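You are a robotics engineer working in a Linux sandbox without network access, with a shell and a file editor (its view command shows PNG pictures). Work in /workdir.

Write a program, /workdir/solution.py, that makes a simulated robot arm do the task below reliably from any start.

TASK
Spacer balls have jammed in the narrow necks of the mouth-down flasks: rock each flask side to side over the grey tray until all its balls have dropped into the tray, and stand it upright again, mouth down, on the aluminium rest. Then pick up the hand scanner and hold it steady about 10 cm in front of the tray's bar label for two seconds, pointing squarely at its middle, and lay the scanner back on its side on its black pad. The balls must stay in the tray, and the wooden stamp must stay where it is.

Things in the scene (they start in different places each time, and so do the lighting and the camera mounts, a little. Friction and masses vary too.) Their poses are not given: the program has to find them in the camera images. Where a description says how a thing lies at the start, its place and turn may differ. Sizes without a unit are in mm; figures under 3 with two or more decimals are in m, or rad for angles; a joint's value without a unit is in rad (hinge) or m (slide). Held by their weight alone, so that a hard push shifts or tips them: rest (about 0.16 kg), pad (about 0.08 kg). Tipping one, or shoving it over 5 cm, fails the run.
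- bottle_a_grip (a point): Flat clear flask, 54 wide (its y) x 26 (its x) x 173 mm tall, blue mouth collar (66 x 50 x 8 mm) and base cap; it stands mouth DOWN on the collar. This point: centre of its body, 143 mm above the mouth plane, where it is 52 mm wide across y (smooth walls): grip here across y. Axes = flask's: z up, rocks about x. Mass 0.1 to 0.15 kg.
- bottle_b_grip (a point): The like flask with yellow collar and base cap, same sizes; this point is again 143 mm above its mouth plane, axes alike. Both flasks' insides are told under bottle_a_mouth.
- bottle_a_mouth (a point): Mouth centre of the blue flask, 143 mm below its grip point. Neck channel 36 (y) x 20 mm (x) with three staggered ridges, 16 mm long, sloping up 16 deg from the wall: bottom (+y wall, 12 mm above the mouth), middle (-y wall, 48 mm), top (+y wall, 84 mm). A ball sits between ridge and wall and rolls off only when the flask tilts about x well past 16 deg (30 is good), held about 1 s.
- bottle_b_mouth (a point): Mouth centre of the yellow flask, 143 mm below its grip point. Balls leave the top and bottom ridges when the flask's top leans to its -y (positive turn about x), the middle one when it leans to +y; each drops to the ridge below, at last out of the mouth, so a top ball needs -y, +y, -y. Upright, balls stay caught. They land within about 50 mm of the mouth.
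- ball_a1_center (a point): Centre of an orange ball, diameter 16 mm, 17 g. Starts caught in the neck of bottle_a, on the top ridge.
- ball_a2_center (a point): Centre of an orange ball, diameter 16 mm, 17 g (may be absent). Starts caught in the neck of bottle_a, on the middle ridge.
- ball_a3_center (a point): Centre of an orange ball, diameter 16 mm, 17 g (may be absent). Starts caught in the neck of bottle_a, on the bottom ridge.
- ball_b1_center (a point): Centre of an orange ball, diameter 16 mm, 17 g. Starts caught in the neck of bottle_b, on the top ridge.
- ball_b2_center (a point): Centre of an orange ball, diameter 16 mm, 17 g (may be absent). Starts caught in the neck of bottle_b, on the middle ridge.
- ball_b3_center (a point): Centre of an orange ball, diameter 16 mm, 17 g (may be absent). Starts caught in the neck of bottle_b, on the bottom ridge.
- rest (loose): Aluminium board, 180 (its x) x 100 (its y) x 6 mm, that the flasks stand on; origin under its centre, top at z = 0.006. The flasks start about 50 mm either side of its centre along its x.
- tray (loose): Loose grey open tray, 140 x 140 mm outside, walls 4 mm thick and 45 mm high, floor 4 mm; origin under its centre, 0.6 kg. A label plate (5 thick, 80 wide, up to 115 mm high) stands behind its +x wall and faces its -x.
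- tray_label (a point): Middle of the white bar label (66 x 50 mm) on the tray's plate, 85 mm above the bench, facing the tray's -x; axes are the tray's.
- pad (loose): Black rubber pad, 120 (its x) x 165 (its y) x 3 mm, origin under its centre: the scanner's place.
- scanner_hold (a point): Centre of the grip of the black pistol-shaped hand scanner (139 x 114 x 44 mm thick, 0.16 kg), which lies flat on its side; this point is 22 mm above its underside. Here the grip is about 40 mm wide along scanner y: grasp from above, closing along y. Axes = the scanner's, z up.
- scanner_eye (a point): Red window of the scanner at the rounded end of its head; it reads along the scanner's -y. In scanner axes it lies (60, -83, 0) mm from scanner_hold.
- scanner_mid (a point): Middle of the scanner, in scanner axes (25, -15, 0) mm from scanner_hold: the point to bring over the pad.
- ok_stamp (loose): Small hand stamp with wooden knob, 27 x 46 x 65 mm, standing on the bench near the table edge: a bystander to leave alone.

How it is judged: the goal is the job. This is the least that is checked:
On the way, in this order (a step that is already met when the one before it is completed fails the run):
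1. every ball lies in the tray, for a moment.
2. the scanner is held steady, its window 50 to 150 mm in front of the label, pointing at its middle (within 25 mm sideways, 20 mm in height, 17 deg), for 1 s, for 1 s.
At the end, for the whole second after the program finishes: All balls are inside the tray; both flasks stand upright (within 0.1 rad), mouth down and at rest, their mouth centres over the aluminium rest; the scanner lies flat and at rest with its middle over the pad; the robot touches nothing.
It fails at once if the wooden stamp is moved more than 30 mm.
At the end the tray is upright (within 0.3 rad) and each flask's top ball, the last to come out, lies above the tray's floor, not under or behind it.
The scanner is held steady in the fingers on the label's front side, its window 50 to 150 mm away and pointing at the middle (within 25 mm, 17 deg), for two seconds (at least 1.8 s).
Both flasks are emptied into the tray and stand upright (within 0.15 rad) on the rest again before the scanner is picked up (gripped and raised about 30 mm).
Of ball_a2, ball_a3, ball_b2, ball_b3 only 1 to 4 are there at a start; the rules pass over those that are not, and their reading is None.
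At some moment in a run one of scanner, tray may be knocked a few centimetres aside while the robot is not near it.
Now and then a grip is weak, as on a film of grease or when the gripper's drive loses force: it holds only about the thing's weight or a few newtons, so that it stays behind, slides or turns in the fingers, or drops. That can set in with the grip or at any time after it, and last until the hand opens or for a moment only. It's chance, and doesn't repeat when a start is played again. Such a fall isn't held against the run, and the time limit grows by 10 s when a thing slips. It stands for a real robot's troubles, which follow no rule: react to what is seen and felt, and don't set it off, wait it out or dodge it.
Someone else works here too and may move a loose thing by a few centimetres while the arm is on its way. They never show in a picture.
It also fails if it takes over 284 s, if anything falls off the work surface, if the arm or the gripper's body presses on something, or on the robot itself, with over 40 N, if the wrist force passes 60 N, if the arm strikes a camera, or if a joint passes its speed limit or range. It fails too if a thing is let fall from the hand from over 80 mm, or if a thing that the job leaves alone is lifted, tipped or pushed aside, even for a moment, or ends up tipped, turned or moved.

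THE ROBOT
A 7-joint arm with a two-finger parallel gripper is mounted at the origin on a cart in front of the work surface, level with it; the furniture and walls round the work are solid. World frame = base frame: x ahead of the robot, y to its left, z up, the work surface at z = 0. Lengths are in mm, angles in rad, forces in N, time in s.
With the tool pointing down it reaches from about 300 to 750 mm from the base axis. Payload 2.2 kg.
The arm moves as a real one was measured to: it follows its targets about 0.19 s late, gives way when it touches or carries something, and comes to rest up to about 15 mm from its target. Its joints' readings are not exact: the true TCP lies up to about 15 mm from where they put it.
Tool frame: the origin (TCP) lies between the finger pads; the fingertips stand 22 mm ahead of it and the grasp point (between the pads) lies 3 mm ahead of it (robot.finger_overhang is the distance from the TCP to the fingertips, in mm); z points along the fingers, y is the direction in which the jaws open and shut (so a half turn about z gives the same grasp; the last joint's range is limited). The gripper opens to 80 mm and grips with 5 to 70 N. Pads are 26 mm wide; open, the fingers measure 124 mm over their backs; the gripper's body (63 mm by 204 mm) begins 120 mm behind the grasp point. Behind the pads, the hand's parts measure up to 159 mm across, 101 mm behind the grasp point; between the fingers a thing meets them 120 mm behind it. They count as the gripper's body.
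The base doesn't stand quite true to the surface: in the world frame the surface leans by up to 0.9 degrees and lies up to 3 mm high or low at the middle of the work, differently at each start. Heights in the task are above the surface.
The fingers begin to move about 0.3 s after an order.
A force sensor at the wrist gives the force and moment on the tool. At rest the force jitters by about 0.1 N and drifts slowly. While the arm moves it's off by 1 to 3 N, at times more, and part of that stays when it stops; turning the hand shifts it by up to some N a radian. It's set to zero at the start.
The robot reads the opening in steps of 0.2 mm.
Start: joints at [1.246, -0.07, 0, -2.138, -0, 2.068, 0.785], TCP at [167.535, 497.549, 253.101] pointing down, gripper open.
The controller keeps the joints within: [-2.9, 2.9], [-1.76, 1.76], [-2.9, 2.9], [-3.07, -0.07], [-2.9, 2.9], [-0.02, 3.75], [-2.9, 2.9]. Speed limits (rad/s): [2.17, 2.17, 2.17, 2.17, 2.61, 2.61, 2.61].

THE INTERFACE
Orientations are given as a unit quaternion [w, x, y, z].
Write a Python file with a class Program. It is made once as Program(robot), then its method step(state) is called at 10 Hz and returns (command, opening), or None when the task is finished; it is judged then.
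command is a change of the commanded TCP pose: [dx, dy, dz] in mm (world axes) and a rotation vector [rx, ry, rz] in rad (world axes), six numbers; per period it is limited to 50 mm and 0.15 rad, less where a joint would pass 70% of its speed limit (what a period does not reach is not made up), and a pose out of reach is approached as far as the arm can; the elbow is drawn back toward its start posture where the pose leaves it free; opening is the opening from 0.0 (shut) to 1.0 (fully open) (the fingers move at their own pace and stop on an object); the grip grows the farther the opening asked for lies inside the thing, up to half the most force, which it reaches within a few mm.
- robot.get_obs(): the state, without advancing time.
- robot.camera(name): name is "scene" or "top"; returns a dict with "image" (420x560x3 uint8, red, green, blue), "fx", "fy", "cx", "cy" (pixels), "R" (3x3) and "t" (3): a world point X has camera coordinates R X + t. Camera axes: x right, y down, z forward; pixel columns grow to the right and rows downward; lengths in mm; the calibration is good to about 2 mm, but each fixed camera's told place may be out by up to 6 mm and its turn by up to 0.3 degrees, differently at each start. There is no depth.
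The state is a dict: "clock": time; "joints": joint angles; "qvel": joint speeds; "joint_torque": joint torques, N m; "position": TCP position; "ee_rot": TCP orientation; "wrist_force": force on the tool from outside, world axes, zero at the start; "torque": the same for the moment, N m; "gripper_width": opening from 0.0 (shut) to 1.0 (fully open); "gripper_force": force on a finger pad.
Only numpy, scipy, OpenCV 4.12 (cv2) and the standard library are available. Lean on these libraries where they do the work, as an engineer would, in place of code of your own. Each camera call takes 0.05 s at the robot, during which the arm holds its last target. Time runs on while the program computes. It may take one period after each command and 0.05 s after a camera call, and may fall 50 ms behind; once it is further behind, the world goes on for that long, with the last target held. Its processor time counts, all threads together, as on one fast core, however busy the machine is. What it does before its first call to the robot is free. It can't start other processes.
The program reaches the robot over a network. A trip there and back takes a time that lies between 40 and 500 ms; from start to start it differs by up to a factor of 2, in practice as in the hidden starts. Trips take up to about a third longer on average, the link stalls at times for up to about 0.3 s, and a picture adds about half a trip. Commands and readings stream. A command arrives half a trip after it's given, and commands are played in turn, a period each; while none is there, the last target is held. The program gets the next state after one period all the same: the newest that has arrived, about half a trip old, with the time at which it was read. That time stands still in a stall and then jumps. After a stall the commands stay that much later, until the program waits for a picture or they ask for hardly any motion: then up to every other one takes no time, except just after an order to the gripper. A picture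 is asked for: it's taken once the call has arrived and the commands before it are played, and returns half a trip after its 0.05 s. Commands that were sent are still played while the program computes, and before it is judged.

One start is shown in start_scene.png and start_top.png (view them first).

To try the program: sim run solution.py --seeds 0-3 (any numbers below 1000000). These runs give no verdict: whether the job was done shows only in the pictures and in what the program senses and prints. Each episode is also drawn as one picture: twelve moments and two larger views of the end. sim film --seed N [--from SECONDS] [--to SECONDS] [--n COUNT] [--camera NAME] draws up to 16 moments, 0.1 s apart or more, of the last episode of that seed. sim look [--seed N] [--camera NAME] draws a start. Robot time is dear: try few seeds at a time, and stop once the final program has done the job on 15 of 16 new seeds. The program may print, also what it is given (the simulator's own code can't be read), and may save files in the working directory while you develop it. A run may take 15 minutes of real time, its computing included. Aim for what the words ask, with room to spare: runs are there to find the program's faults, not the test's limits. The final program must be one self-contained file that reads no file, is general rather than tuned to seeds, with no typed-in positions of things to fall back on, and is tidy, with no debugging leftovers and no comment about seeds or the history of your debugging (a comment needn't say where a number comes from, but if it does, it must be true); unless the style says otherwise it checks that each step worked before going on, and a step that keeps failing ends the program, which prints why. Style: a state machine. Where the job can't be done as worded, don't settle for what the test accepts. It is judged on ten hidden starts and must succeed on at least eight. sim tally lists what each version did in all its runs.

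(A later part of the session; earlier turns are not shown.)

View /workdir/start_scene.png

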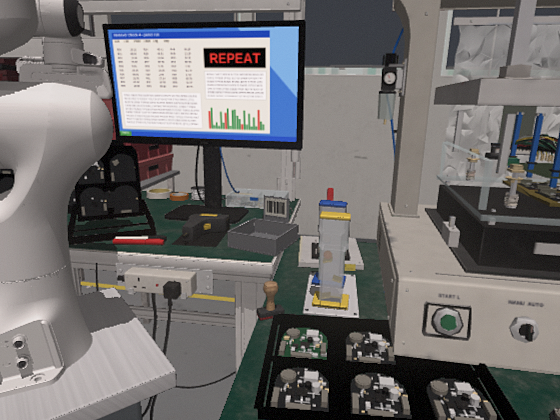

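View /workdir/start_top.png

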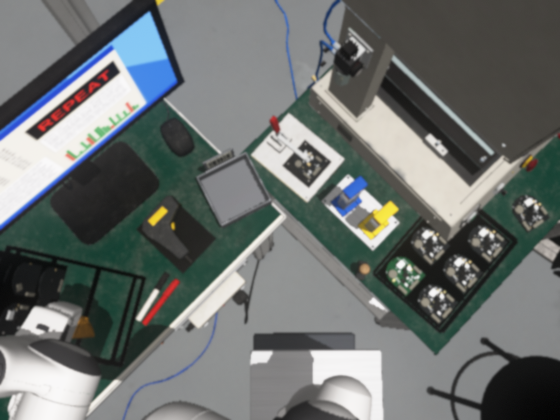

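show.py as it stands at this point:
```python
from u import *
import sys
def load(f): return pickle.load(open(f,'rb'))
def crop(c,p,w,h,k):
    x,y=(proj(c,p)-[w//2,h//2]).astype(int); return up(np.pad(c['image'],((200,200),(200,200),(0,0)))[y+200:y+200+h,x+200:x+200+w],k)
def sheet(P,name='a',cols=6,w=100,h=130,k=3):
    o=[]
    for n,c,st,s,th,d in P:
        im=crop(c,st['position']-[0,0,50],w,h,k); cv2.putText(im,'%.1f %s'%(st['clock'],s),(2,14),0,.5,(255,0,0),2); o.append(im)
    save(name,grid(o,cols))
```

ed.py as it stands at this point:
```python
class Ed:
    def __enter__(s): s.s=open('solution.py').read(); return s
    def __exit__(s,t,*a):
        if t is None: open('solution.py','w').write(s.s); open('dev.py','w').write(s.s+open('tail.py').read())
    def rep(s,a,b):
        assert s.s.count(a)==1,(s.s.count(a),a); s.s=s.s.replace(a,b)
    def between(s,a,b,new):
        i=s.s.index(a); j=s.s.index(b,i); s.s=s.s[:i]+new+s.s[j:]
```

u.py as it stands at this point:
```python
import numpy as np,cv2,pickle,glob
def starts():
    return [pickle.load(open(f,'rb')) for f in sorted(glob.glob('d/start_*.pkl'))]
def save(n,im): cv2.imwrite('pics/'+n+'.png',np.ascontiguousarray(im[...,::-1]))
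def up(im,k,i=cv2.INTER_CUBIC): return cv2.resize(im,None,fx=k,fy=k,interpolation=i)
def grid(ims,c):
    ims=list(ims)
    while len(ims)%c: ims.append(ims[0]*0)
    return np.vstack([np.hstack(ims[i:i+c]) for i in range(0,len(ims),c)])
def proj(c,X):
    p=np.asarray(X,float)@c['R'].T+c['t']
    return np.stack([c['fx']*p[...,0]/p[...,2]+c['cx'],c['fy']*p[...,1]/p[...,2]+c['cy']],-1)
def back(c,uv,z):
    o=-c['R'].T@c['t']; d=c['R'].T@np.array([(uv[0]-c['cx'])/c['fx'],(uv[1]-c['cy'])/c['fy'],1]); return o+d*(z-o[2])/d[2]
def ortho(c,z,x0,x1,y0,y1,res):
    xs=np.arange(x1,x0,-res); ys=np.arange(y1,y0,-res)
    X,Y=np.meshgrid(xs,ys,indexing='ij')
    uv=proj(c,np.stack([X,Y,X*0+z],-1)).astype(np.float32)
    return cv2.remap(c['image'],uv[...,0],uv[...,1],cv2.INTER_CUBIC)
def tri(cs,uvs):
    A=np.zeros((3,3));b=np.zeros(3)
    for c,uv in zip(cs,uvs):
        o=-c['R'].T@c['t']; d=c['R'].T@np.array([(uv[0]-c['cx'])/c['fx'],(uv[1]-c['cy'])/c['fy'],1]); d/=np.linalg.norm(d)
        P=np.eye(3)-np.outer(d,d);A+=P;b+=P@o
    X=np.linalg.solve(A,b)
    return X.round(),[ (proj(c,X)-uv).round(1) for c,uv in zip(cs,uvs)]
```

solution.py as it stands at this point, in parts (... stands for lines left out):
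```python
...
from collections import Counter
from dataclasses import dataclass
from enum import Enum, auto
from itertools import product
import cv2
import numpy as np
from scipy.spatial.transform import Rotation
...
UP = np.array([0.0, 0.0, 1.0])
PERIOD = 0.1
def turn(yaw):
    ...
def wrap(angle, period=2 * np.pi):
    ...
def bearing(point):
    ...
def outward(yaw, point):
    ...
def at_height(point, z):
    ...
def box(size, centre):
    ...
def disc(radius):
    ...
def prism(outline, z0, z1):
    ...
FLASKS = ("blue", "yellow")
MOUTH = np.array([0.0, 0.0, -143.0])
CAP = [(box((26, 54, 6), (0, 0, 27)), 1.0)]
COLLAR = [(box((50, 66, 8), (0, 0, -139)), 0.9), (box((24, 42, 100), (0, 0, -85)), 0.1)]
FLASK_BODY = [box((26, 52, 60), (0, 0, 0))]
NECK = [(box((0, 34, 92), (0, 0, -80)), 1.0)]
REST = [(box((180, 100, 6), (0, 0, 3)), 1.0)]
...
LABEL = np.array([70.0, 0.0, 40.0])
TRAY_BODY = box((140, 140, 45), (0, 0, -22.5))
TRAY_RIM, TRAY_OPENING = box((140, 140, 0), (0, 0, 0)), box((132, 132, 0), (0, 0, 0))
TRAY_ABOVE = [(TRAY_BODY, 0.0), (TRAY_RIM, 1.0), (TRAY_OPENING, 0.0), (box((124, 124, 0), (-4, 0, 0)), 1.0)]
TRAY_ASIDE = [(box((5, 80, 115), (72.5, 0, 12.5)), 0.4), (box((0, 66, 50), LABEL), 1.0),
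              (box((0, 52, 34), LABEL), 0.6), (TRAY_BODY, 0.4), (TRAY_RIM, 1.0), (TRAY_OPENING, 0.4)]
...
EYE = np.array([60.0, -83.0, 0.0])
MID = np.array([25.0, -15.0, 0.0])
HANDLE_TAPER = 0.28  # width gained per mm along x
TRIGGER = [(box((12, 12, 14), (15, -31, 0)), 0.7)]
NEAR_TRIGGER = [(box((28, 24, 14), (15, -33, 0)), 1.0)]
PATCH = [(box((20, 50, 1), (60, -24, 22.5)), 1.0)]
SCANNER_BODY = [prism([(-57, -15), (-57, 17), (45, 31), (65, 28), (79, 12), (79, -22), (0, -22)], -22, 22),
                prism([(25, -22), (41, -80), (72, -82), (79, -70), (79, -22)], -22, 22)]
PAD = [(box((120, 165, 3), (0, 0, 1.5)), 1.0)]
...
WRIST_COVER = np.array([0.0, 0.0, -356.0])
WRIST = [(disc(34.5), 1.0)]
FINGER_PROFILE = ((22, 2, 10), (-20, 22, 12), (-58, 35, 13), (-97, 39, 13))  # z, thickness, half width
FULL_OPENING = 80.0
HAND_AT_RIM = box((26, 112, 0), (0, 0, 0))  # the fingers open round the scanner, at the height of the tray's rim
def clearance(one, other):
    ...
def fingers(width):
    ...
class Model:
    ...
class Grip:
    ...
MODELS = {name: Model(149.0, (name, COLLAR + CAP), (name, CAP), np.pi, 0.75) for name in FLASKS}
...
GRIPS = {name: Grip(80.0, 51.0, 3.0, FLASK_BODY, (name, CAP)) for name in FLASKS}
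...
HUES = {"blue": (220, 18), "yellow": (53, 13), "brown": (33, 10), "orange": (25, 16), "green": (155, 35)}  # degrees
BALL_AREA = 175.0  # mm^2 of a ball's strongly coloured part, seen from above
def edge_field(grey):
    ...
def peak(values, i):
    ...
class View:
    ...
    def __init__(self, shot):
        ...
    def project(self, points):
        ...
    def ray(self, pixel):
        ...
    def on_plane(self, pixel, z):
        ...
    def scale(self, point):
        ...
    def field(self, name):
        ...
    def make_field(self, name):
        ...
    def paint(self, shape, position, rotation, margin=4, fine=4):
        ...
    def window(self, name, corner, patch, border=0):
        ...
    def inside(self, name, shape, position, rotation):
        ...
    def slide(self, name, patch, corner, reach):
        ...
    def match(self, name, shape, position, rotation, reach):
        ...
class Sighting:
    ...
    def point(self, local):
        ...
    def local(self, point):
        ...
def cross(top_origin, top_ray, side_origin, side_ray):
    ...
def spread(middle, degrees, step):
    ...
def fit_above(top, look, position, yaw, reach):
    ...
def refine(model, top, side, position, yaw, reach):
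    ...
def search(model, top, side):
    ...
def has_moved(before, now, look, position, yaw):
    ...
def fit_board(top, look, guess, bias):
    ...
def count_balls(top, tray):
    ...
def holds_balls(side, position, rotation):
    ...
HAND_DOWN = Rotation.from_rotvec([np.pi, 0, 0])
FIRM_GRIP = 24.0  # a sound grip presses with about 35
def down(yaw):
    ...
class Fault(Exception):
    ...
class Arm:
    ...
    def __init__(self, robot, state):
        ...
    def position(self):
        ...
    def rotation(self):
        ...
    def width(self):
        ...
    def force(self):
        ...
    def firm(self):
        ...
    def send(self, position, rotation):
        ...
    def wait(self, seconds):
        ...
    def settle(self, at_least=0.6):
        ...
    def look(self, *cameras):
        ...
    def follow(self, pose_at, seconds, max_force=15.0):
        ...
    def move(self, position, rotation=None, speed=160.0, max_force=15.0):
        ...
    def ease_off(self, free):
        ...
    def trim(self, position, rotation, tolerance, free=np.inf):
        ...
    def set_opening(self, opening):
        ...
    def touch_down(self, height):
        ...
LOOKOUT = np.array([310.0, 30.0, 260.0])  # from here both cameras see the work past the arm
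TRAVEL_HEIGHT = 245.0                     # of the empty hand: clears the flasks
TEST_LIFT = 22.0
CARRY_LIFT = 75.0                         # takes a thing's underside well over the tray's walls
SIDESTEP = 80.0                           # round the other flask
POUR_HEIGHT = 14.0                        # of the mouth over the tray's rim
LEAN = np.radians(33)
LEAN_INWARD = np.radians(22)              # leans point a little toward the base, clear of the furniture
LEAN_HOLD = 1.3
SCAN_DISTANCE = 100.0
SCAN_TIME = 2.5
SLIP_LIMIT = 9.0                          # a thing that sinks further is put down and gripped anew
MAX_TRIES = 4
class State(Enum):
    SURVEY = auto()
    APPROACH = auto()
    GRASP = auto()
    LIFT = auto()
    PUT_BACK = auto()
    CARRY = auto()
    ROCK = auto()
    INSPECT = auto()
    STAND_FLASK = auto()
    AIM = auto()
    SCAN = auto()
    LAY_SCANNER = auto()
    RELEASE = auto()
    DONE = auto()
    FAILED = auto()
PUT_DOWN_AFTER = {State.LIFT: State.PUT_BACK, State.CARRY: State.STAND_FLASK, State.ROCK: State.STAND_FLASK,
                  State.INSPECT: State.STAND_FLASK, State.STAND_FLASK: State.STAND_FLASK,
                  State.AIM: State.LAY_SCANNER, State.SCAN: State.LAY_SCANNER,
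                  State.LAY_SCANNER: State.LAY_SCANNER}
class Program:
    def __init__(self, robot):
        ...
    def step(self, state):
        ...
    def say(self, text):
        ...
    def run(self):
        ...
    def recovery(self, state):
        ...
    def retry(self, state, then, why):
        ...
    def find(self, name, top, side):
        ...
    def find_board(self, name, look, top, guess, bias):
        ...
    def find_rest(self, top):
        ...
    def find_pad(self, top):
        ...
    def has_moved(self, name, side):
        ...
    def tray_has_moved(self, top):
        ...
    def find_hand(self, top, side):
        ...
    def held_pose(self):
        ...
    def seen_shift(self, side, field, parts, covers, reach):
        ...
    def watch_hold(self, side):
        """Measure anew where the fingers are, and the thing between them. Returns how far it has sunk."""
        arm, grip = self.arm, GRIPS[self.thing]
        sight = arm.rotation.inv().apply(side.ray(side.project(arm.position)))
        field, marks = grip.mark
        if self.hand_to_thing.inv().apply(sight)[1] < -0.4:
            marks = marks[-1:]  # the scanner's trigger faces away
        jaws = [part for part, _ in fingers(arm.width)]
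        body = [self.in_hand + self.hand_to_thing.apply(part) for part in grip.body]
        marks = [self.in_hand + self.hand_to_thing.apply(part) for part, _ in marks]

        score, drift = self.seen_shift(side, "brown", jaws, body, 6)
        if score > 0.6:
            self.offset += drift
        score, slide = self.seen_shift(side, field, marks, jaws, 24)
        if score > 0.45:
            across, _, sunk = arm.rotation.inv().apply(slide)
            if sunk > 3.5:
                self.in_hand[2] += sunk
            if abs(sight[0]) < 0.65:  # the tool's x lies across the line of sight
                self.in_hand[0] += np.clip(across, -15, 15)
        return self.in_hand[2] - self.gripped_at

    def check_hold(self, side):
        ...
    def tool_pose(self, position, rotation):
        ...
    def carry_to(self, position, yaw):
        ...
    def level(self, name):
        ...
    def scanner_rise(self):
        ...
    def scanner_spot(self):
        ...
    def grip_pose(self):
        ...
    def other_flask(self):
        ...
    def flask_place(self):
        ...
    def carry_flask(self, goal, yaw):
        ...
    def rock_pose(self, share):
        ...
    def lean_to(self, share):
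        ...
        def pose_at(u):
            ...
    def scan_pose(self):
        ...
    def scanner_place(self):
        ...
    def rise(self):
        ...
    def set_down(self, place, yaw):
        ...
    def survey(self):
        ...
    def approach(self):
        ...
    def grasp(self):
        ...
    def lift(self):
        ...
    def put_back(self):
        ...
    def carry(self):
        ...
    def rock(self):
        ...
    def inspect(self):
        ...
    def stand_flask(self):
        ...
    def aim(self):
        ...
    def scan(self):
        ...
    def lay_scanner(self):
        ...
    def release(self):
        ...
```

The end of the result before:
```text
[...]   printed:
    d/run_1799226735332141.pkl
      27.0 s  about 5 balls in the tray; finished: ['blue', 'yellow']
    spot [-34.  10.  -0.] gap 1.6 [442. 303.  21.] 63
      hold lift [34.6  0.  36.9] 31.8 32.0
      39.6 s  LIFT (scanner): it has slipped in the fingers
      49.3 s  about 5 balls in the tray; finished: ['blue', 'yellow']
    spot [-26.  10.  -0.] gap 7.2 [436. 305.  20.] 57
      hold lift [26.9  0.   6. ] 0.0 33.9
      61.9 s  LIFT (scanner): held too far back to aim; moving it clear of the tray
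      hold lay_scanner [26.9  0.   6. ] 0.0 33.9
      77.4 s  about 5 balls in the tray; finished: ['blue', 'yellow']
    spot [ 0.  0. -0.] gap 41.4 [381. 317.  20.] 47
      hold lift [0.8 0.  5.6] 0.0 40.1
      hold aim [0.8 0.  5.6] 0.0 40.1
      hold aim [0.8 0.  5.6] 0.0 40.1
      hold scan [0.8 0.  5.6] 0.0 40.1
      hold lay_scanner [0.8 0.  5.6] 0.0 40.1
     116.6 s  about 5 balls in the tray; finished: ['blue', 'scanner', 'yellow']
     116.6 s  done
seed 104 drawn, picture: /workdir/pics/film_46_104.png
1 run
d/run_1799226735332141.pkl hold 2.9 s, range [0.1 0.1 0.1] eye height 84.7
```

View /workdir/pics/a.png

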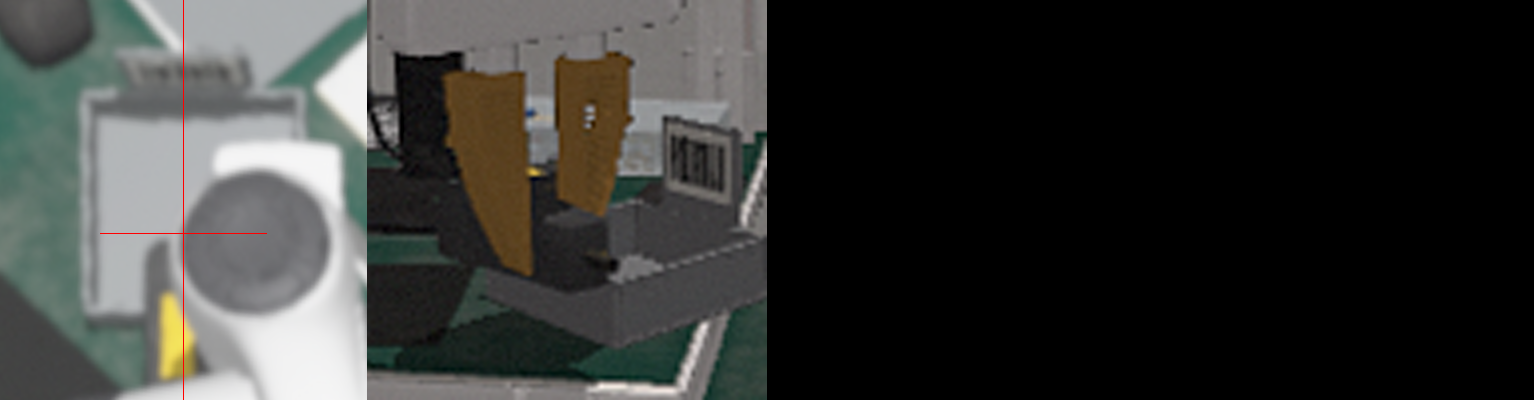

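```bash
cd /workdir; cat > t7.py <<'E'
from show import *
from solution import *
o=[]
for f in sorted(glob.glob('d/run*'))[1:]:
    L,P=load(f);p=Program(None)
    for n,c,st,s,th,d in P:
        if n=='scene' and th=='scanner' and s in('lift','aim','scan','lay_scanner') and st['gripper_force']>1:
            p.arm=Arm(None,st);p.thing=th;p.offset=d['offset'].copy();p.in_hand=d['in_hand'].copy();p.hand_to_thing=HAND_DOWN.inv();v=View(c)
            calls=[];orig=Program.seen_shift
            def spy(side,field,parts,covers,reach):
                r=orig(p,side,field,parts,covers,reach)
                if field!='brown': calls.append((reach,r,orig(p,side,field,parts,covers,2)))
                return r
            p.seen_shift=spy; k=p.watch_hold(v); _,r,l=calls[-1]
            if r[0]<.62 or abs(r[1][2])>4 or k>3:
                print(f[-8:],round(st['clock']),s,'far %.2f'%r[0],r[1].round(),'near %.2f'%l[0],'->',round(k,1),'f',round(st['gripper_force']))
                if abs(r[1][2])>10:o.append(crop(c,st['position'],90,70,5))
if o: save('a',(255*(grid(o,3)/255)**.7).astype(np.uint8))
E
python3 t7.py
```

View /workdir/pics/a.png

```text
8447.pkl 127 lift far 0.79 [ 3. -1.  1.] near 0.79 -> 6.7 f 36
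8447.pkl 129 aim far 0.79 [ 3. -1. -0.] near 0.79 -> 6.7 f 36
8447.pkl 133 aim far 0.72 [-1.  2.  2.] near 0.72 -> 6.7 f 36
8447.pkl 139 scan far 0.73 [-2.  2.  2.] near 0.73 -> 6.7 f 36
8447.pkl 142 lay_scanner far 0.77 [ 2. -1.  0.] near 0.77 -> 6.7 f 36
9484.pkl 130 lift far 0.76 [ 2. -0.  2.] near 0.76 -> 6.6 f 35
9484.pkl 132 aim far 0.80 [ 2. -1.  1.] near 0.80 -> 6.6 f 35
9484.pkl 135 aim far 0.82 [-4.  3.  2.] near 0.82 -> 6.6 f 35
9484.pkl 141 scan far 0.86 [-2.  2.  2.] near 0.86 -> 6.6 f 35
9484.pkl 145 lay_scanner far 0.84 [ 2. -1. -2.] near 0.84 -> 6.6 f 35
8166.pkl 138 lift far 0.76 [1. 0. 1.] near 0.76 -> 6.4 f 35
8166.pkl 140 aim far 0.80 [ 1. -0.  0.] near 0.80 -> 6.4 f 35
8166.pkl 143 aim far 0.83 [-5.  4.  2.] near 0.81 -> 6.4 f 35
8166.pkl 149 scan far 0.88 [-3.  2.  1.] near 0.88 -> 6.4 f 35
8166.pkl 152 lay_scanner far 0.82 [ 1. -1. -2.] near 0.82 -> 6.4 f 35
0647.pkl 124 lift far 0.82 [ 4. -2.  0.] near 0.82 -> 6.6 f 36
0647.pkl 126 aim far 0.78 [ 4. -2. -1.] near 0.78 -> 6.6 f 36
0647.pkl 130 aim far 0.79 [-4.  3.  3.] near 0.79 -> 6.6 f 36
0647.pkl 136 scan far 0.82 [-2.  2.  3.] near 0.82 -> 6.6 f 36
0647.pkl 140 lay_scanner far 0.84 [ 2. -1. -1.] near 0.84 -> 6.6 f 36
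4736.pkl 131 lift far 0.79 [ 4. -2. -0.] near 0.79 -> 6.9 f 34
4736.pkl 133 aim far 0.78 [ 4. -2. -1.] near 0.78 -> 6.9 f 34
4736.pkl 137 aim far 0.76 [-2.  0. -2.] near 0.76 -> 6.9 f 34
4736.pkl 142 aim far 0.80 [ 3. -1. -2.] near 0.80 -> 6.9 f 34
4736.pkl 146 aim far 0.78 [-1.  0. -2.] near 0.78 -> 6.9 f 34
4736.pkl 150 aim far 0.81 [ 2. -1. -2.] near 0.81 -> 6.9 f 34
4736.pkl 154 aim far 0.80 [-2.  0. -2.] near 0.80 -> 6.9 f 34
4736.pkl 159 aim far 0.81 [ 2. -1. -2.] near 0.81 -> 6.9 f 34
4736.pkl 163 aim far 0.79 [-1.  0. -2.] near 0.79 -> 6.9 f 34
7913.pkl 120 lift far 0.80 [ 3. -1.  1.] near 0.80 -> 5.1 f 34
7913.pkl 122 aim far 0.76 [ 3. -1. -1.] near 0.76 -> 5.1 f 34
7913.pkl 125 aim far 0.88 [-2.  2.  3.] near 0.88 -> 5.1 f 34
7913.pkl 131 scan far 0.89 [-2.  2.  3.] near 0.89 -> 5.1 f 34
7913.pkl 135 lay_scanner far 0.81 [ 2. -1. -1.] near 0.81 -> 5.1 f 34
6628.pkl 157 aim far 0.53 [-2.  2.  2.] near 0.53 -> 1.2 f 35
6628.pkl 163 scan far 0.61 [-2.  2.  2.] near 0.61 -> 1.2 f 35
9083.pkl 153 lift far 0.65 [ 1. -0.  1.] near 0.65 -> 5.8 f 35
9083.pkl 155 aim far 0.72 [ 1. -0. -0.] near 0.72 -> 5.8 f 35
9083.pkl 158 aim far 0.84 [-8.  5. -0.] near 0.78 -> 5.8 f 35
9083.pkl 165 scan far 0.86 [-1.  1.  0.] near 0.86 -> 5.8 f 35
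9083.pkl 169 lay_scanner far 0.73 [-0. -1. -3.] near 0.73 -> 5.8 f 35
8814.pkl 17 lift far 0.70 [1. 0. 2.] near 0.70 -> 5.8 f 34
8814.pkl 19 aim far 0.72 [ 1. -0.  0.] near 0.72 -> 5.8 f 34
8814.pkl 22 aim far 0.82 [-2.  2.  2.] near 0.82 -> 5.8 f 34
8814.pkl 28 scan far 0.86 [-1.  2.  2.] near 0.86 -> 5.8 f 26
8814.pkl 32 lay_scanner far 0.76 [ 1. -1. -1.] near 0.76 -> 5.8 f 26
0452.pkl 16 lift far 0.69 [ 2. -0.  2.] near 0.69 -> 5.5 f 34
0452.pkl 18 aim far 0.62 [ 1. -0. -0.] near 0.62 -> 5.5 f 34
0452.pkl 24 lay_scanner far 0.73 [ 2. -1. -0.] near 0.73 -> 5.5 f 14
0452.pkl 48 lift far 0.76 [ 3. -1.  2.] near 0.76 -> 5.7 f 35
0452.pkl 50 aim far 0.76 [ 2. -1.  0.] near 0.76 -> 5.7 f 36
0452.pkl 53 aim far 0.79 [-4.  3.  2.] near 0.79 -> 5.7 f 36
0452.pkl 59 scan far 0.85 [-5.  3.  1.] near 0.84 -> 5.7 f 36
0452.pkl 63 lay_scanner far 0.79 [ 1. -1. -2.] near 0.79 -> 5.7 f 36
8745.pkl 16 lift far 0.74 [ 0. -0. -0.] near 0.74 -> 5.1 f 35
8745.pkl 18 aim far 0.71 [ 1. -1. -1.] near 0.71 -> 5.1 f 35
8745.pkl 22 aim far 0.71 [-2.  1. -1.] near 0.71 -> 5.1 f 35
8745.pkl 27 scan far 0.74 [-2.  1. -0.] near 0.74 -> 5.1 f 35
8745.pkl 31 lay_scanner far 0.63 [-0. -1. -6.] near 0.63 -> 10.9 f 9
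0031.pkl 16 lift far 0.72 [1. 0. 2.] near 0.72 -> 5.9 f 34
0031.pkl 18 aim far 0.72 [ 1. -0.  1.] near 0.72 -> 5.9 f 34
0031.pkl 21 aim far 0.70 [-2.  2.  2.] near 0.70 -> 5.9 f 34
0031.pkl 28 lay_scanner far 0.78 [ 1. -1.  0.] near 0.78 -> 5.9 f 13
0031.pkl 56 lift far 0.83 [ 3. -1.  1.] near 0.83 -> 10.6 f 35
0031.pkl 58 aim far 0.80 [ 3. -1. -1.] near 0.80 -> 10.6 f 34
0031.pkl 61 aim far 0.60 [-2.  1.  2.] near 0.60 -> 10.6 f 34
0031.pkl 67 scan far 0.69 [-1.  1.  2.] near 0.69 -> 10.6 f 34
0031.pkl 70 lay_scanner far 0.76 [ 1. -0.  0.] near 0.76 -> 10.6 f 34
5685.pkl 136 lift far 0.75 [ 4. -1.  2.] near 0.75 -> 7.0 f 35
5685.pkl 138 aim far 0.71 [ 3. -1.  0.] near 0.71 -> 7.0 f 35
5685.pkl 142 aim far 0.89 [-10.   7.   1.] near 0.72 -> 7.0 f 35
5685.pkl 148 scan far 0.92 [-2.  2.  1.] near 0.92 -> 7.0 f 35
5685.pkl 152 lay_scanner far 0.74 [ 1. -1. -1.] near 0.74 -> 7.0 f 35
7492.pkl 127 lift far 0.78 [ 3. -1.  1.] near 0.78 -> 7.0 f 34
7492.pkl 129 aim far 0.79 [ 3. -1. -0.] near 0.79 -> 7.0 f 34
7492.pkl 132 aim far 0.72 [-2.  2.  2.] near 0.72 -> 7.0 f 34
7492.pkl 138 scan far 0.76 [-1.  2.  2.] near 0.76 -> 7.0 f 34
7492.pkl 142 lay_scanner far 0.79 [ 2. -1. -1.] near 0.79 -> 7.0 f 34
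2028.pkl 128 lift far 0.68 [ 2. -0.  3.] near 0.68 -> 7.3 f 34
2028.pkl 130 aim far 0.66 [ 1. -0.  0.] near 0.66 -> 7.3 f 34
2028.pkl 133 aim far 0.22 [-37.  24.   5.] near 0.17 -> 7.3 f 34
2028.pkl 139 scan far 0.19 [-37.  25.   7.] near 0.14 -> 7.3 f 34
2028.pkl 143 lay_scanner far 0.70 [ 2. -1.  1.] near 0.70 -> 7.3 f 34
0666.pkl 126 lift far 0.82 [ 4. -1.  2.] near 0.82 -> 6.9 f 34
0666.pkl 128 aim far 0.78 [ 2. -2. -2.] near 0.78 -> 6.9 f 34
0666.pkl 132 aim far 0.79 [-2.  2.  1.] near 0.79 -> 6.9 f 34
0666.pkl 137 scan far 0.78 [-1.  1.  1.] near 0.78 -> 6.9 f 34
0666.pkl 141 lay_scanner far 0.72 [ 1. -1. -0.] near 0.72 -> 6.9 f 34
4603.pkl 17 lift far 0.72 [1. 0. 2.] near 0.72 -> 5.7 f 34
4603.pkl 19 aim far 0.71 [ 0. -0.  0.] near 0.71 -> 5.7 f 34
4603.pkl 22 aim far 0.81 [-2.  2.  2.] near 0.81 -> 5.7 f 34
4603.pkl 28 scan far 0.84 [-2.  2.  2.] near 0.84 -> 5.7 f 34
0362.pkl 16 lift far 0.68 [ 1. -0.  2.] near 0.68 -> 5.5 f 34
0362.pkl 18 aim far 0.63 [ 1. -0. -0.] near 0.63 -> 5.5 f 34
0362.pkl 23 lay_scanner far 0.74 [ 2. -1. -0.] near 0.74 -> 5.5 f 8
0362.pkl 48 lift far 0.74 [ 2. -0.  2.] near 0.74 -> 5.9 f 35
0362.pkl 50 aim far 0.79 [ 2. -1.  0.] near 0.79 -> 5.9 f 35
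0362.pkl 53 aim far 0.80 [-4.  3.  2.] near 0.80 -> 5.9 f 35
0362.pkl 59 scan far 0.84 [-2.  2.  2.] near 0.84 -> 5.9 f 35
0362.pkl 63 lay_scanner far 0.79 [ 1. -1. -2.] near 0.79 -> 5.9 f 35
4374.pkl 16 lift far 0.53 [-1. -2. -6.] near 0.53 -> 11.9 f 35
4374.pkl 41 lift far 0.78 [ 1. -0.  1.] near 0.78 -> 5.9 f 36
4374.pkl 43 aim far 0.79 [ 1. -1.  0.] near 0.79 -> 5.9 f 36
4374.pkl 46 aim far 0.69 [-2.  2.  1.] near 0.69 -> 5.9 f 36
4374.pkl 52 lay_scanner far 0.78 [ 1. -1. -0.] near 0.78 -> 5.9 f 16
4374.pkl 77 lift far 0.83 [ 4. -2. -0.] near 0.83 -> 9.8 f 36
4374.pkl 79 aim far 0.80 [ 4. -2. -2.] near 0.80 -> 9.8 f 36
4374.pkl 82 aim far 0.71 [-2.  2.  2.] near 0.71 -> 9.8 f 36
4374.pkl 88 scan far 0.72 [-2.  2.  2.] near 0.72 -> 9.8 f 36
4374.pkl 91 lay_scanner far 0.80 [ 1. -1. -0.] near 0.80 -> 9.8 f 36
1945.pkl 16 lift far 0.73 [ 0. -0.  0.] near 0.73 -> 5.1 f 35
1945.pkl 18 aim far 0.69 [ 1. -1. -1.] near 0.69 -> 5.1 f 35
1945.pkl 21 aim far 0.72 [-3.  1. -1.] near 0.72 -> 5.1 f 35
1945.pkl 28 lay_scanner far 0.53 [ 1. -2. -6.] near 0.53 -> 10.7 f 5
1945.pkl 30 lay_scanner far 0.54 [ 0. -2. -6.] near 0.54 -> 11.0 f 5
1945.pkl 55 lift far 0.76 [ 1. -0.  1.] near 0.76 -> 6.0 f 35
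1945.pkl 57 aim far 0.77 [ 1. -1.  0.] near 0.77 -> 6.0 f 35
1945.pkl 60 aim far 0.80 [-5.  3.  1.] near 0.80 -> 6.0 f 35
1945.pkl 66 scan far 0.81 [-2.  2.  2.] near 0.81 -> 6.0 f 35
1945.pkl 70 lay_scanner far 0.79 [ 1. -1. -2.] near 0.79 -> 6.0 f 35
2141.pkl 39 lift far 0.48 [ 22. -23. -32.] near 0.29 -> 37.0 f 34
2141.pkl 61 lift far 0.68 [ 5. -2.  1.] near 0.68 -> 6.0 f 34
2141.pkl 64 lay_scanner far 0.77 [ 6. -3. -1.] near 0.77 -> 6.0 f 34
2141.pkl 89 lift far 0.79 [ 2. -1.  1.] near 0.79 -> 5.6 f 36
2141.pkl 91 aim far 0.80 [ 2. -1. -0.] near 0.80 -> 5.6 f 36
2141.pkl 94 aim far 0.51 [-5.  2. -1.] near 0.51 -> 5.6 f 36
2141.pkl 100 scan far 0.46 [-4.  2. -1.] near 0.45 -> 5.6 f 36
2141.pkl 103 lay_scanner far 0.79 [ 2. -1.  0.] near 0.79 -> 5.6 f 36
```

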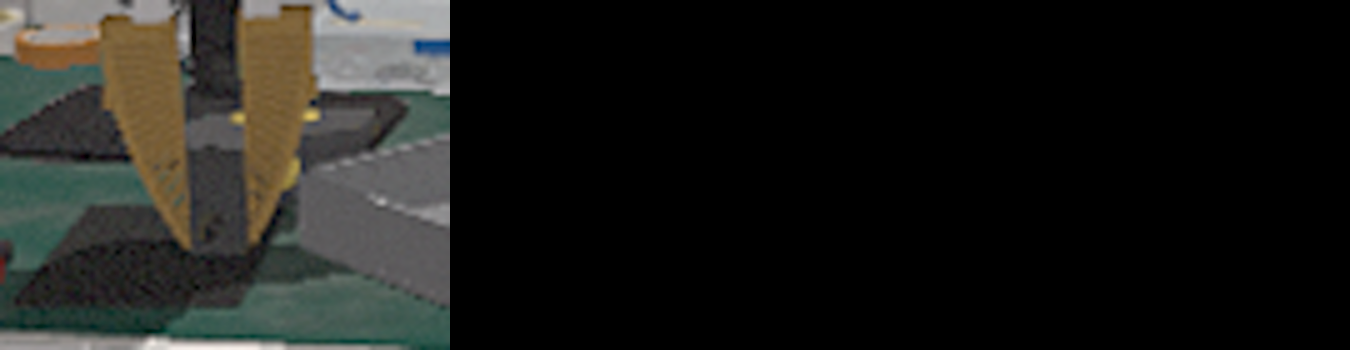

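```bash
cd /workdir; python3 - <<'E'
from ed import Ed
with Ed() as e:
    e.rep('''        if score > 0.45:
            across, _, sunk = arm.rotation.inv().apply(slide)
''','''        across, through_jaw, sunk = arm.rotation.inv().apply(slide)
        if score > 0.45 and abs(through_jaw) < 14:  # otherwise the mark is hidden and the match false
''')
E
python3 t7.py | grep '2141.pkl 39'; awk 'length>120' solution.py; md5sum solution.py; for s in 200-203 204-207; do sim run solution.py --seeds $s | grep -v -E 'printed|about 0'; done
```

```text
2141.pkl 39 lift far 0.48 [ 22. -23. -32.] near 0.29 -> 5.1 f 34
af44dedc544e5fbcfecdcc01e08efb36  solution.py
seed 200: ran (159.86 s, 1.04 s of it while the program computed)
  peaks (forces smoothed over 0.04 s; joint_speed as a share of its limit): {'wrist_N': 5.36, 'joint_speed': 0.39}
      62.4 s  about 2 balls in the tray; finished: ['yellow']
     118.0 s  about 3 balls in the tray; finished: ['blue', 'yellow']
     158.3 s  about 3 balls in the tray; finished: ['blue', 'scanner', 'yellow']
     158.3 s  done
seed 201: ran (160.42 s, 1.17 s of it while the program computed)
  peaks (forces smoothed over 0.04 s; joint_speed as a share of its limit): {'wrist_N': 6.33, 'joint_speed': 0.45}; upsets: ['tray knocked at 8.3 s']
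      59.9 s  about 2 balls in the tray; finished: ['blue']
     116.5 s  about 4 balls in the tray; finished: ['blue', 'yellow']
     158.9 s  about 4 balls in the tray; finished: ['blue', 'scanner', 'yellow']
     158.9 s  done
seed 202: ran (154.5 s, 1.12 s of it while the program computed)
  peaks (forces smoothed over 0.04 s; joint_speed as a share of its limit): {'wrist_N': 6.88, 'joint_speed': 0.44}; upsets: ['scanner knocked at 25.8 s']
      56.9 s  about 1 balls in the tray; finished: ['blue']
     112.0 s  about 4 balls in the tray; finished: ['blue', 'yellow']
     153.0 s  about 4 balls in the tray; finished: ['blue', 'scanner', 'yellow']
     153.0 s  done
seed 203: ran (165.08 s, 1.31 s of it while the program computed)
  peaks (forces smoothed over 0.04 s; joint_speed as a share of its limit): {'wrist_N': 5.46, 'joint_speed': 0.46}; upsets: ['tray knocked at 11.2 s', 'tray was moved 23 mm at 21.2 s']
      22.5 s  CARRY (blue): the tray has been moved
      66.6 s  about 3 balls in the tray; finished: ['blue']
     122.2 s  about 5 balls in the tray; finished: ['blue', 'yellow']
     163.6 s  about 5 balls in the tray; finished: ['blue', 'scanner', 'yellow']
     163.6 s  done
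seed 200 drawn, picture: /workdir/pics/film_50_200.png
seed 201 drawn, picture: /workdir/pics/film_50_201.png
seed 202 drawn, picture: /workdir/pics/film_50_202.png
seed 203 drawn, picture: /workdir/pics/film_50_203.png
4 run
seed 204: ran (204.74 s, 1.53 s of it while the program computed)
  peaks (forces smoothed over 0.04 s; joint_speed as a share of its limit): {'wrist_N': 6.66, 'joint_speed': 0.43}; upsets: ['scanner knocked at 18.2 s']
      59.3 s  about 1 balls in the tray; finished: ['yellow']
      70.0 s  LIFT (blue): the grip has gone weak
      78.7 s  about 1 balls in the tray; finished: ['yellow']
     135.8 s  about 3 balls in the tray; finished: ['blue', 'yellow']
     148.1 s  LIFT (scanner): held too far back to aim; moving it clear of the tray
     164.0 s  about 3 balls in the tray; finished: ['blue', 'yellow']
     203.2 s  about 3 balls in the tray; finished: ['blue', 'scanner', 'yellow']
     203.2 s  done
seed 205: ran (162.77 s, 1.12 s of it while the program computed)
  peaks (forces smoothed over 0.04 s; joint_speed as a share of its limit): {'wrist_N': 5.08, 'joint_speed': 0.46}; upsets: ['scanner knocked at 10.3 s', 'tray was moved 21 mm at 19.3 s']
      22.1 s  CARRY (yellow): the tray has been moved
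      66.5 s  about 3 balls in the tray; finished: ['yellow']
     121.8 s  about 6 balls in the tray; finished: ['blue', 'yellow']
     161.3 s  about 6 balls in the tray; finished: ['blue', 'scanner', 'yellow']
     161.3 s  done
seed 206: ran (158.73 s, 1.29 s of it while the program computed)
  peaks (forces smoothed over 0.04 s; joint_speed as a share of its limit): {'wrist_N': 4.96, 'joint_speed': 0.42}; upsets: ['tray was moved 22 mm at 20.4 s', 'tray knocked at 47.8 s']
      21.6 s  CARRY (blue): the tray has been moved
      64.3 s  about 1 balls in the tray; finished: ['blue']
     118.8 s  about 3 balls in the tray; finished: ['blue', 'yellow']
     157.2 s  about 3 balls in the tray; finished: ['blue', 'scanner', 'yellow']
     157.2 s  done
seed 207: ran (165.14 s, 1.1 s of it while the program computed)
  peaks (forces smoothed over 0.04 s; joint_speed as a share of its limit): {'wrist_N': 4.37, 'joint_speed': 0.47}; upsets: ['tray was moved 16 mm at 18.5 s', 'tray knocked at 48.7 s']
      21.9 s  CARRY (yellow): the tray has been moved
      66.1 s  about 2 balls in the tray; finished: ['yellow']
     121.1 s  about 4 balls in the tray; finished: ['blue', 'yellow']
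     163.6 s  about 4 balls in the tray; finished: ['blue', 'scanner', 'yellow']
     163.6 s  done
seed 204 drawn, picture: /workdir/pics/film_54_204.png
seed 205 drawn, picture: /workdir/pics/film_54_205.png
seed 206 drawn, picture: /workdir/pics/film_54_206.png
seed 207 drawn, picture: /workdir/pics/film_54_207.png
4 run
```

```bash
cd /workdir; for s in 208-211 212-215; do sim run solution.py --seeds $s | grep -v -E 'printed|about 0'; done; md5sum solution.py; sim tally | tail -4
python3 - <<'E'
from u import *
for n,r in (('a',range(200,208)),('b',range(208,216))):
    o=[]
    for s in r:
        i=cv2.imread(sorted(glob.glob('pics/film_*_%d.png'%s))[-1])[675:]
        im=np.hstack([up(i[135:335,135:465],1.5),up(i[135:335,770:1050],1.5)]); cv2.putText(im,str(s),(5,25),0,.8,(0,255,255),2); o.append(im)
    cv2.imwrite('pics/%s.png'%n,grid(o,2))
E
```

View /workdir/pics/a.png

View /workdir/pics/b.png

```text
seed 208: ran (169.07 s, 1.12 s of it while the program computed)
  peaks (forces smoothed over 0.04 s; joint_speed as a share of its limit): {'wrist_N': 3.99, 'joint_speed': 0.48}; upsets: ['scanner knocked at 24.0 s']
      56.5 s  about 2 balls in the tray; finished: ['blue']
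      66.6 s  LIFT (yellow): the grip has gone weak
      75.0 s  about 2 balls in the tray; finished: ['blue']
     128.2 s  about 4 balls in the tray; finished: ['blue', 'yellow']
     167.6 s  about 4 balls in the tray; finished: ['blue', 'scanner', 'yellow']
     167.6 s  done
seed 209: ran (164.54 s, 1.05 s of it while the program computed)
  peaks (forces smoothed over 0.04 s; joint_speed as a share of its limit): {'wrist_N': 4.49, 'joint_speed': 0.46}
      62.7 s  about 2 balls in the tray; finished: ['yellow']
     119.6 s  about 3 balls in the tray; finished: ['blue', 'yellow']
     163.0 s  about 3 balls in the tray; finished: ['blue', 'scanner', 'yellow']
     163.0 s  done
seed 210: ran (199.06 s, 1.13 s of it while the program computed)
  peaks (forces smoothed over 0.04 s; joint_speed as a share of its limit): {'wrist_N': 6.95, 'joint_speed': 0.46}; upsets: ['tray was moved 23 mm at 23.5 s', 'scanner knocked at 32.3 s']
      26.0 s  CARRY (blue): the tray has been moved
      69.6 s  about 2 balls in the tray; finished: ['blue']
     126.2 s  about 4 balls in the tray; finished: ['blue', 'yellow']
     140.5 s  weak grip (4 N): gripping again
     143.7 s  LIFT (scanner): the grip has gone weak
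     153.3 s  about 4 balls in the tray; finished: ['blue', 'yellow']
     197.5 s  about 4 balls in the tray; finished: ['blue', 'scanner', 'yellow']
     197.5 s  done
seed 211: ran (167.08 s, 1.16 s of it while the program computed)
  peaks (forces smoothed over 0.04 s; joint_speed as a share of its limit): {'wrist_N': 5.3, 'joint_speed': 0.47}; upsets: ['tray knocked at 21.5 s']
      25.9 s  CARRY (blue): the tray has been moved
      70.5 s  about 3 balls in the tray; finished: ['blue']
     127.0 s  about 5 balls in the tray; finished: ['blue', 'yellow']
     165.6 s  about 5 balls in the tray; finished: ['blue', 'scanner', 'yellow']
     165.6 s  done
seed 208 drawn, picture: /workdir/pics/film_58_208.png
seed 209 drawn, picture: /workdir/pics/film_58_209.png
seed 210 drawn, picture: /workdir/pics/film_58_210.png
seed 211 drawn, picture: /workdir/pics/film_58_211.png
4 run
seed 212: ran (158.84 s, 1.34 s of it while the program computed)
  peaks (forces smoothed over 0.04 s; joint_speed as a share of its limit): {'wrist_N': 6.16, 'joint_speed': 0.45}
      57.9 s  about 3 balls in the tray; finished: ['yellow']
      67.4 s  weak grip (3 N): gripping again
      70.2 s  weak grip (2 N): gripping again
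     118.3 s  about 6 balls in the tray; finished: ['blue', 'yellow']
     157.4 s  about 6 balls in the tray; finished: ['blue', 'scanner', 'yellow']
     157.4 s  done
seed 213: ran (160.17 s, 1.29 s of it while the program computed)
  peaks (forces smoothed over 0.04 s; joint_speed as a share of its limit): {'wrist_N': 6.29, 'joint_speed': 0.47}
      59.5 s  about 3 balls in the tray; finished: ['yellow']
     117.0 s  about 6 balls in the tray; finished: ['blue', 'yellow']
     158.6 s  about 6 balls in the tray; finished: ['blue', 'scanner', 'yellow']
     158.6 s  done
seed 214: ran (159.62 s, 1.26 s of it while the program computed)
  peaks (forces smoothed over 0.04 s; joint_speed as a share of its limit): {'wrist_N': 2.76, 'joint_speed': 0.47}; upsets: ['tray knocked at 16.7 s', 'tray was moved 24 mm at 18.5 s']
      21.3 s  CARRY (blue): the tray has been moved
      63.0 s  about 2 balls in the tray; finished: ['blue']
     116.6 s  about 5 balls in the tray; finished: ['blue', 'yellow']
     158.1 s  about 5 balls in the tray; finished: ['blue', 'scanner', 'yellow']
     158.1 s  done
seed 215: ran (196.17 s, 1.27 s of it while the program computed)
  peaks (forces smoothed over 0.04 s; joint_speed as a share of its limit): {'wrist_N': 6.46, 'joint_speed': 0.45}; upsets: ['tray was moved 25 mm at 20.1 s', 'scanner knocked at 42.4 s']
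      23.3 s  CARRY (yellow): the tray has been moved
      68.8 s  about 3 balls in the tray; finished: ['yellow']
     126.3 s  about 6 balls in the tray; finished: ['blue', 'yellow']
     138.6 s  LIFT (scanner): held too far back to aim; moving it clear of the tray
     154.7 s  about 6 balls in the tray; finished: ['blue', 'yellow']
     194.5 s  about 6 balls in the tray; finished: ['blue', 'scanner', 'yellow']
     194.5 s  done
seed 212 drawn, picture: /workdir/pics/film_62_212.png
seed 213 drawn, picture: /workdir/pics/film_62_213.png
seed 214 drawn, picture: /workdir/pics/film_62_214.png
seed 215 drawn, picture: /workdir/pics/film_62_215.png
4 run
af44dedc544e5fbcfecdcc01e08efb36  solution.py
version 9, solution.py: 12 runs, on seeds 100-111; peak wrist force 16 N, highest fall 58 mm, largest shift of a thing to be left alone 0 mm
version 10, dev2.py: 1 runs, on seeds 104; peak wrist force 2 N, highest fall 0 mm, largest shift of a thing to be left alone 0 mm
version 11, dev2.py: 1 runs, on seeds 104; peak wrist force 7 N, highest fall 0 mm, largest shift of a thing to be left alone 0 mm
version 12, solution.py as it stands: 16 runs, on seeds 200-215; peak wrist force 7 N, highest fall 63 mm, largest shift of a thing to be left alone 0 mm
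```

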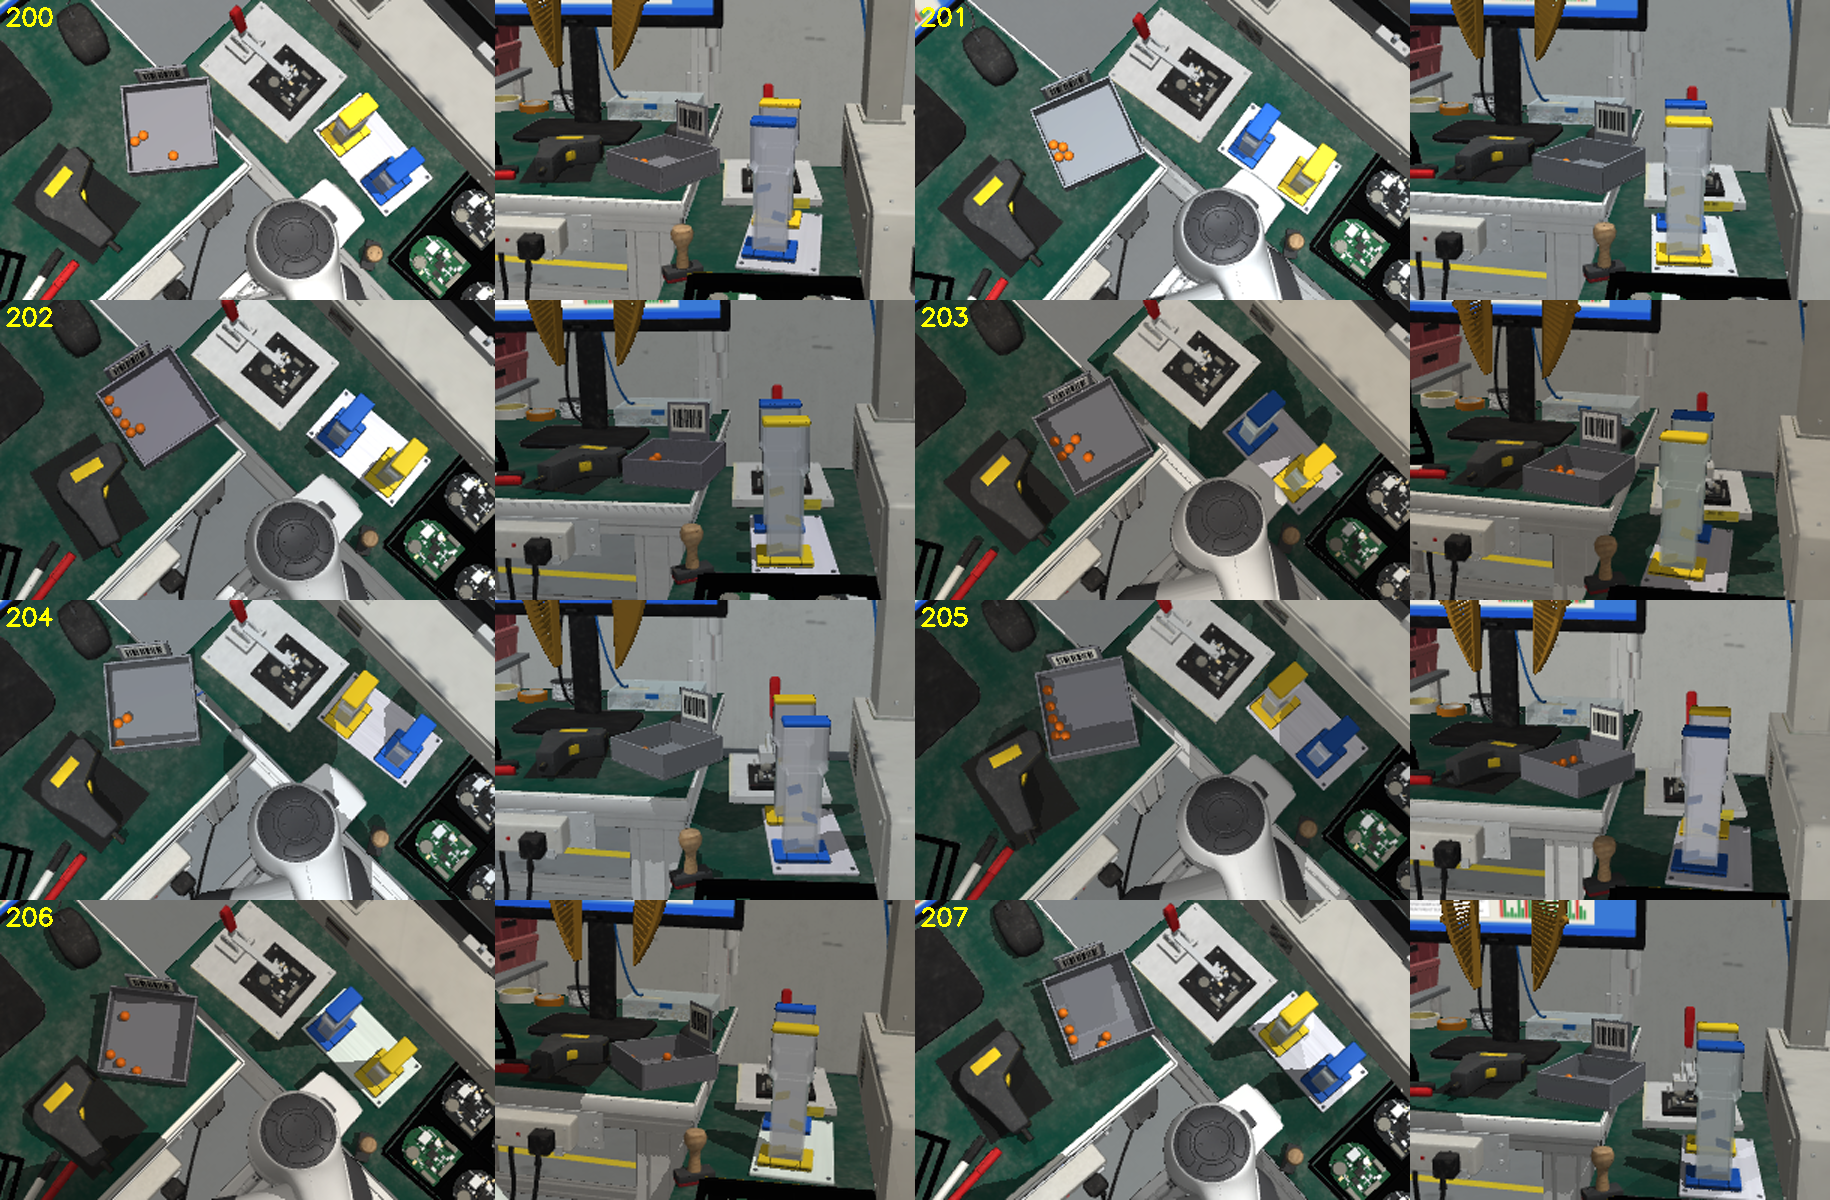

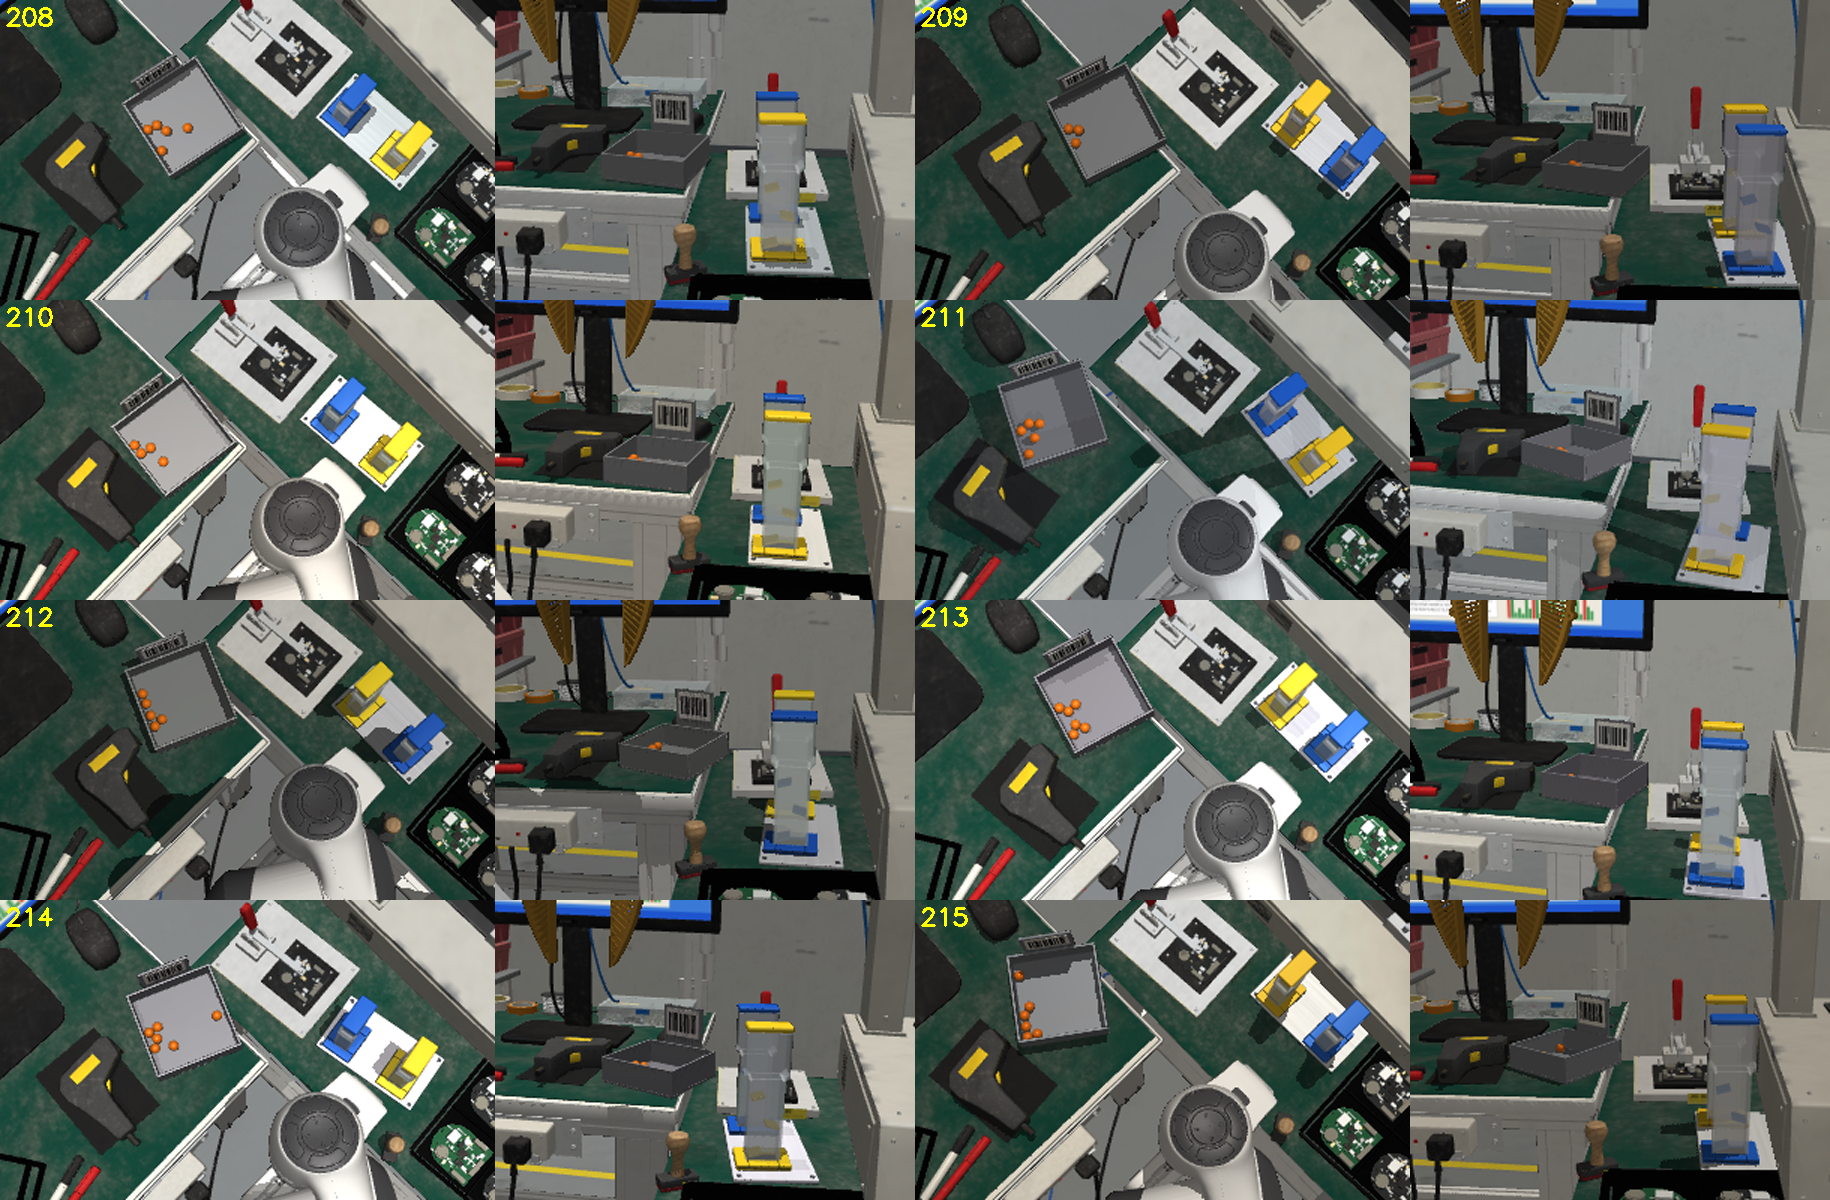

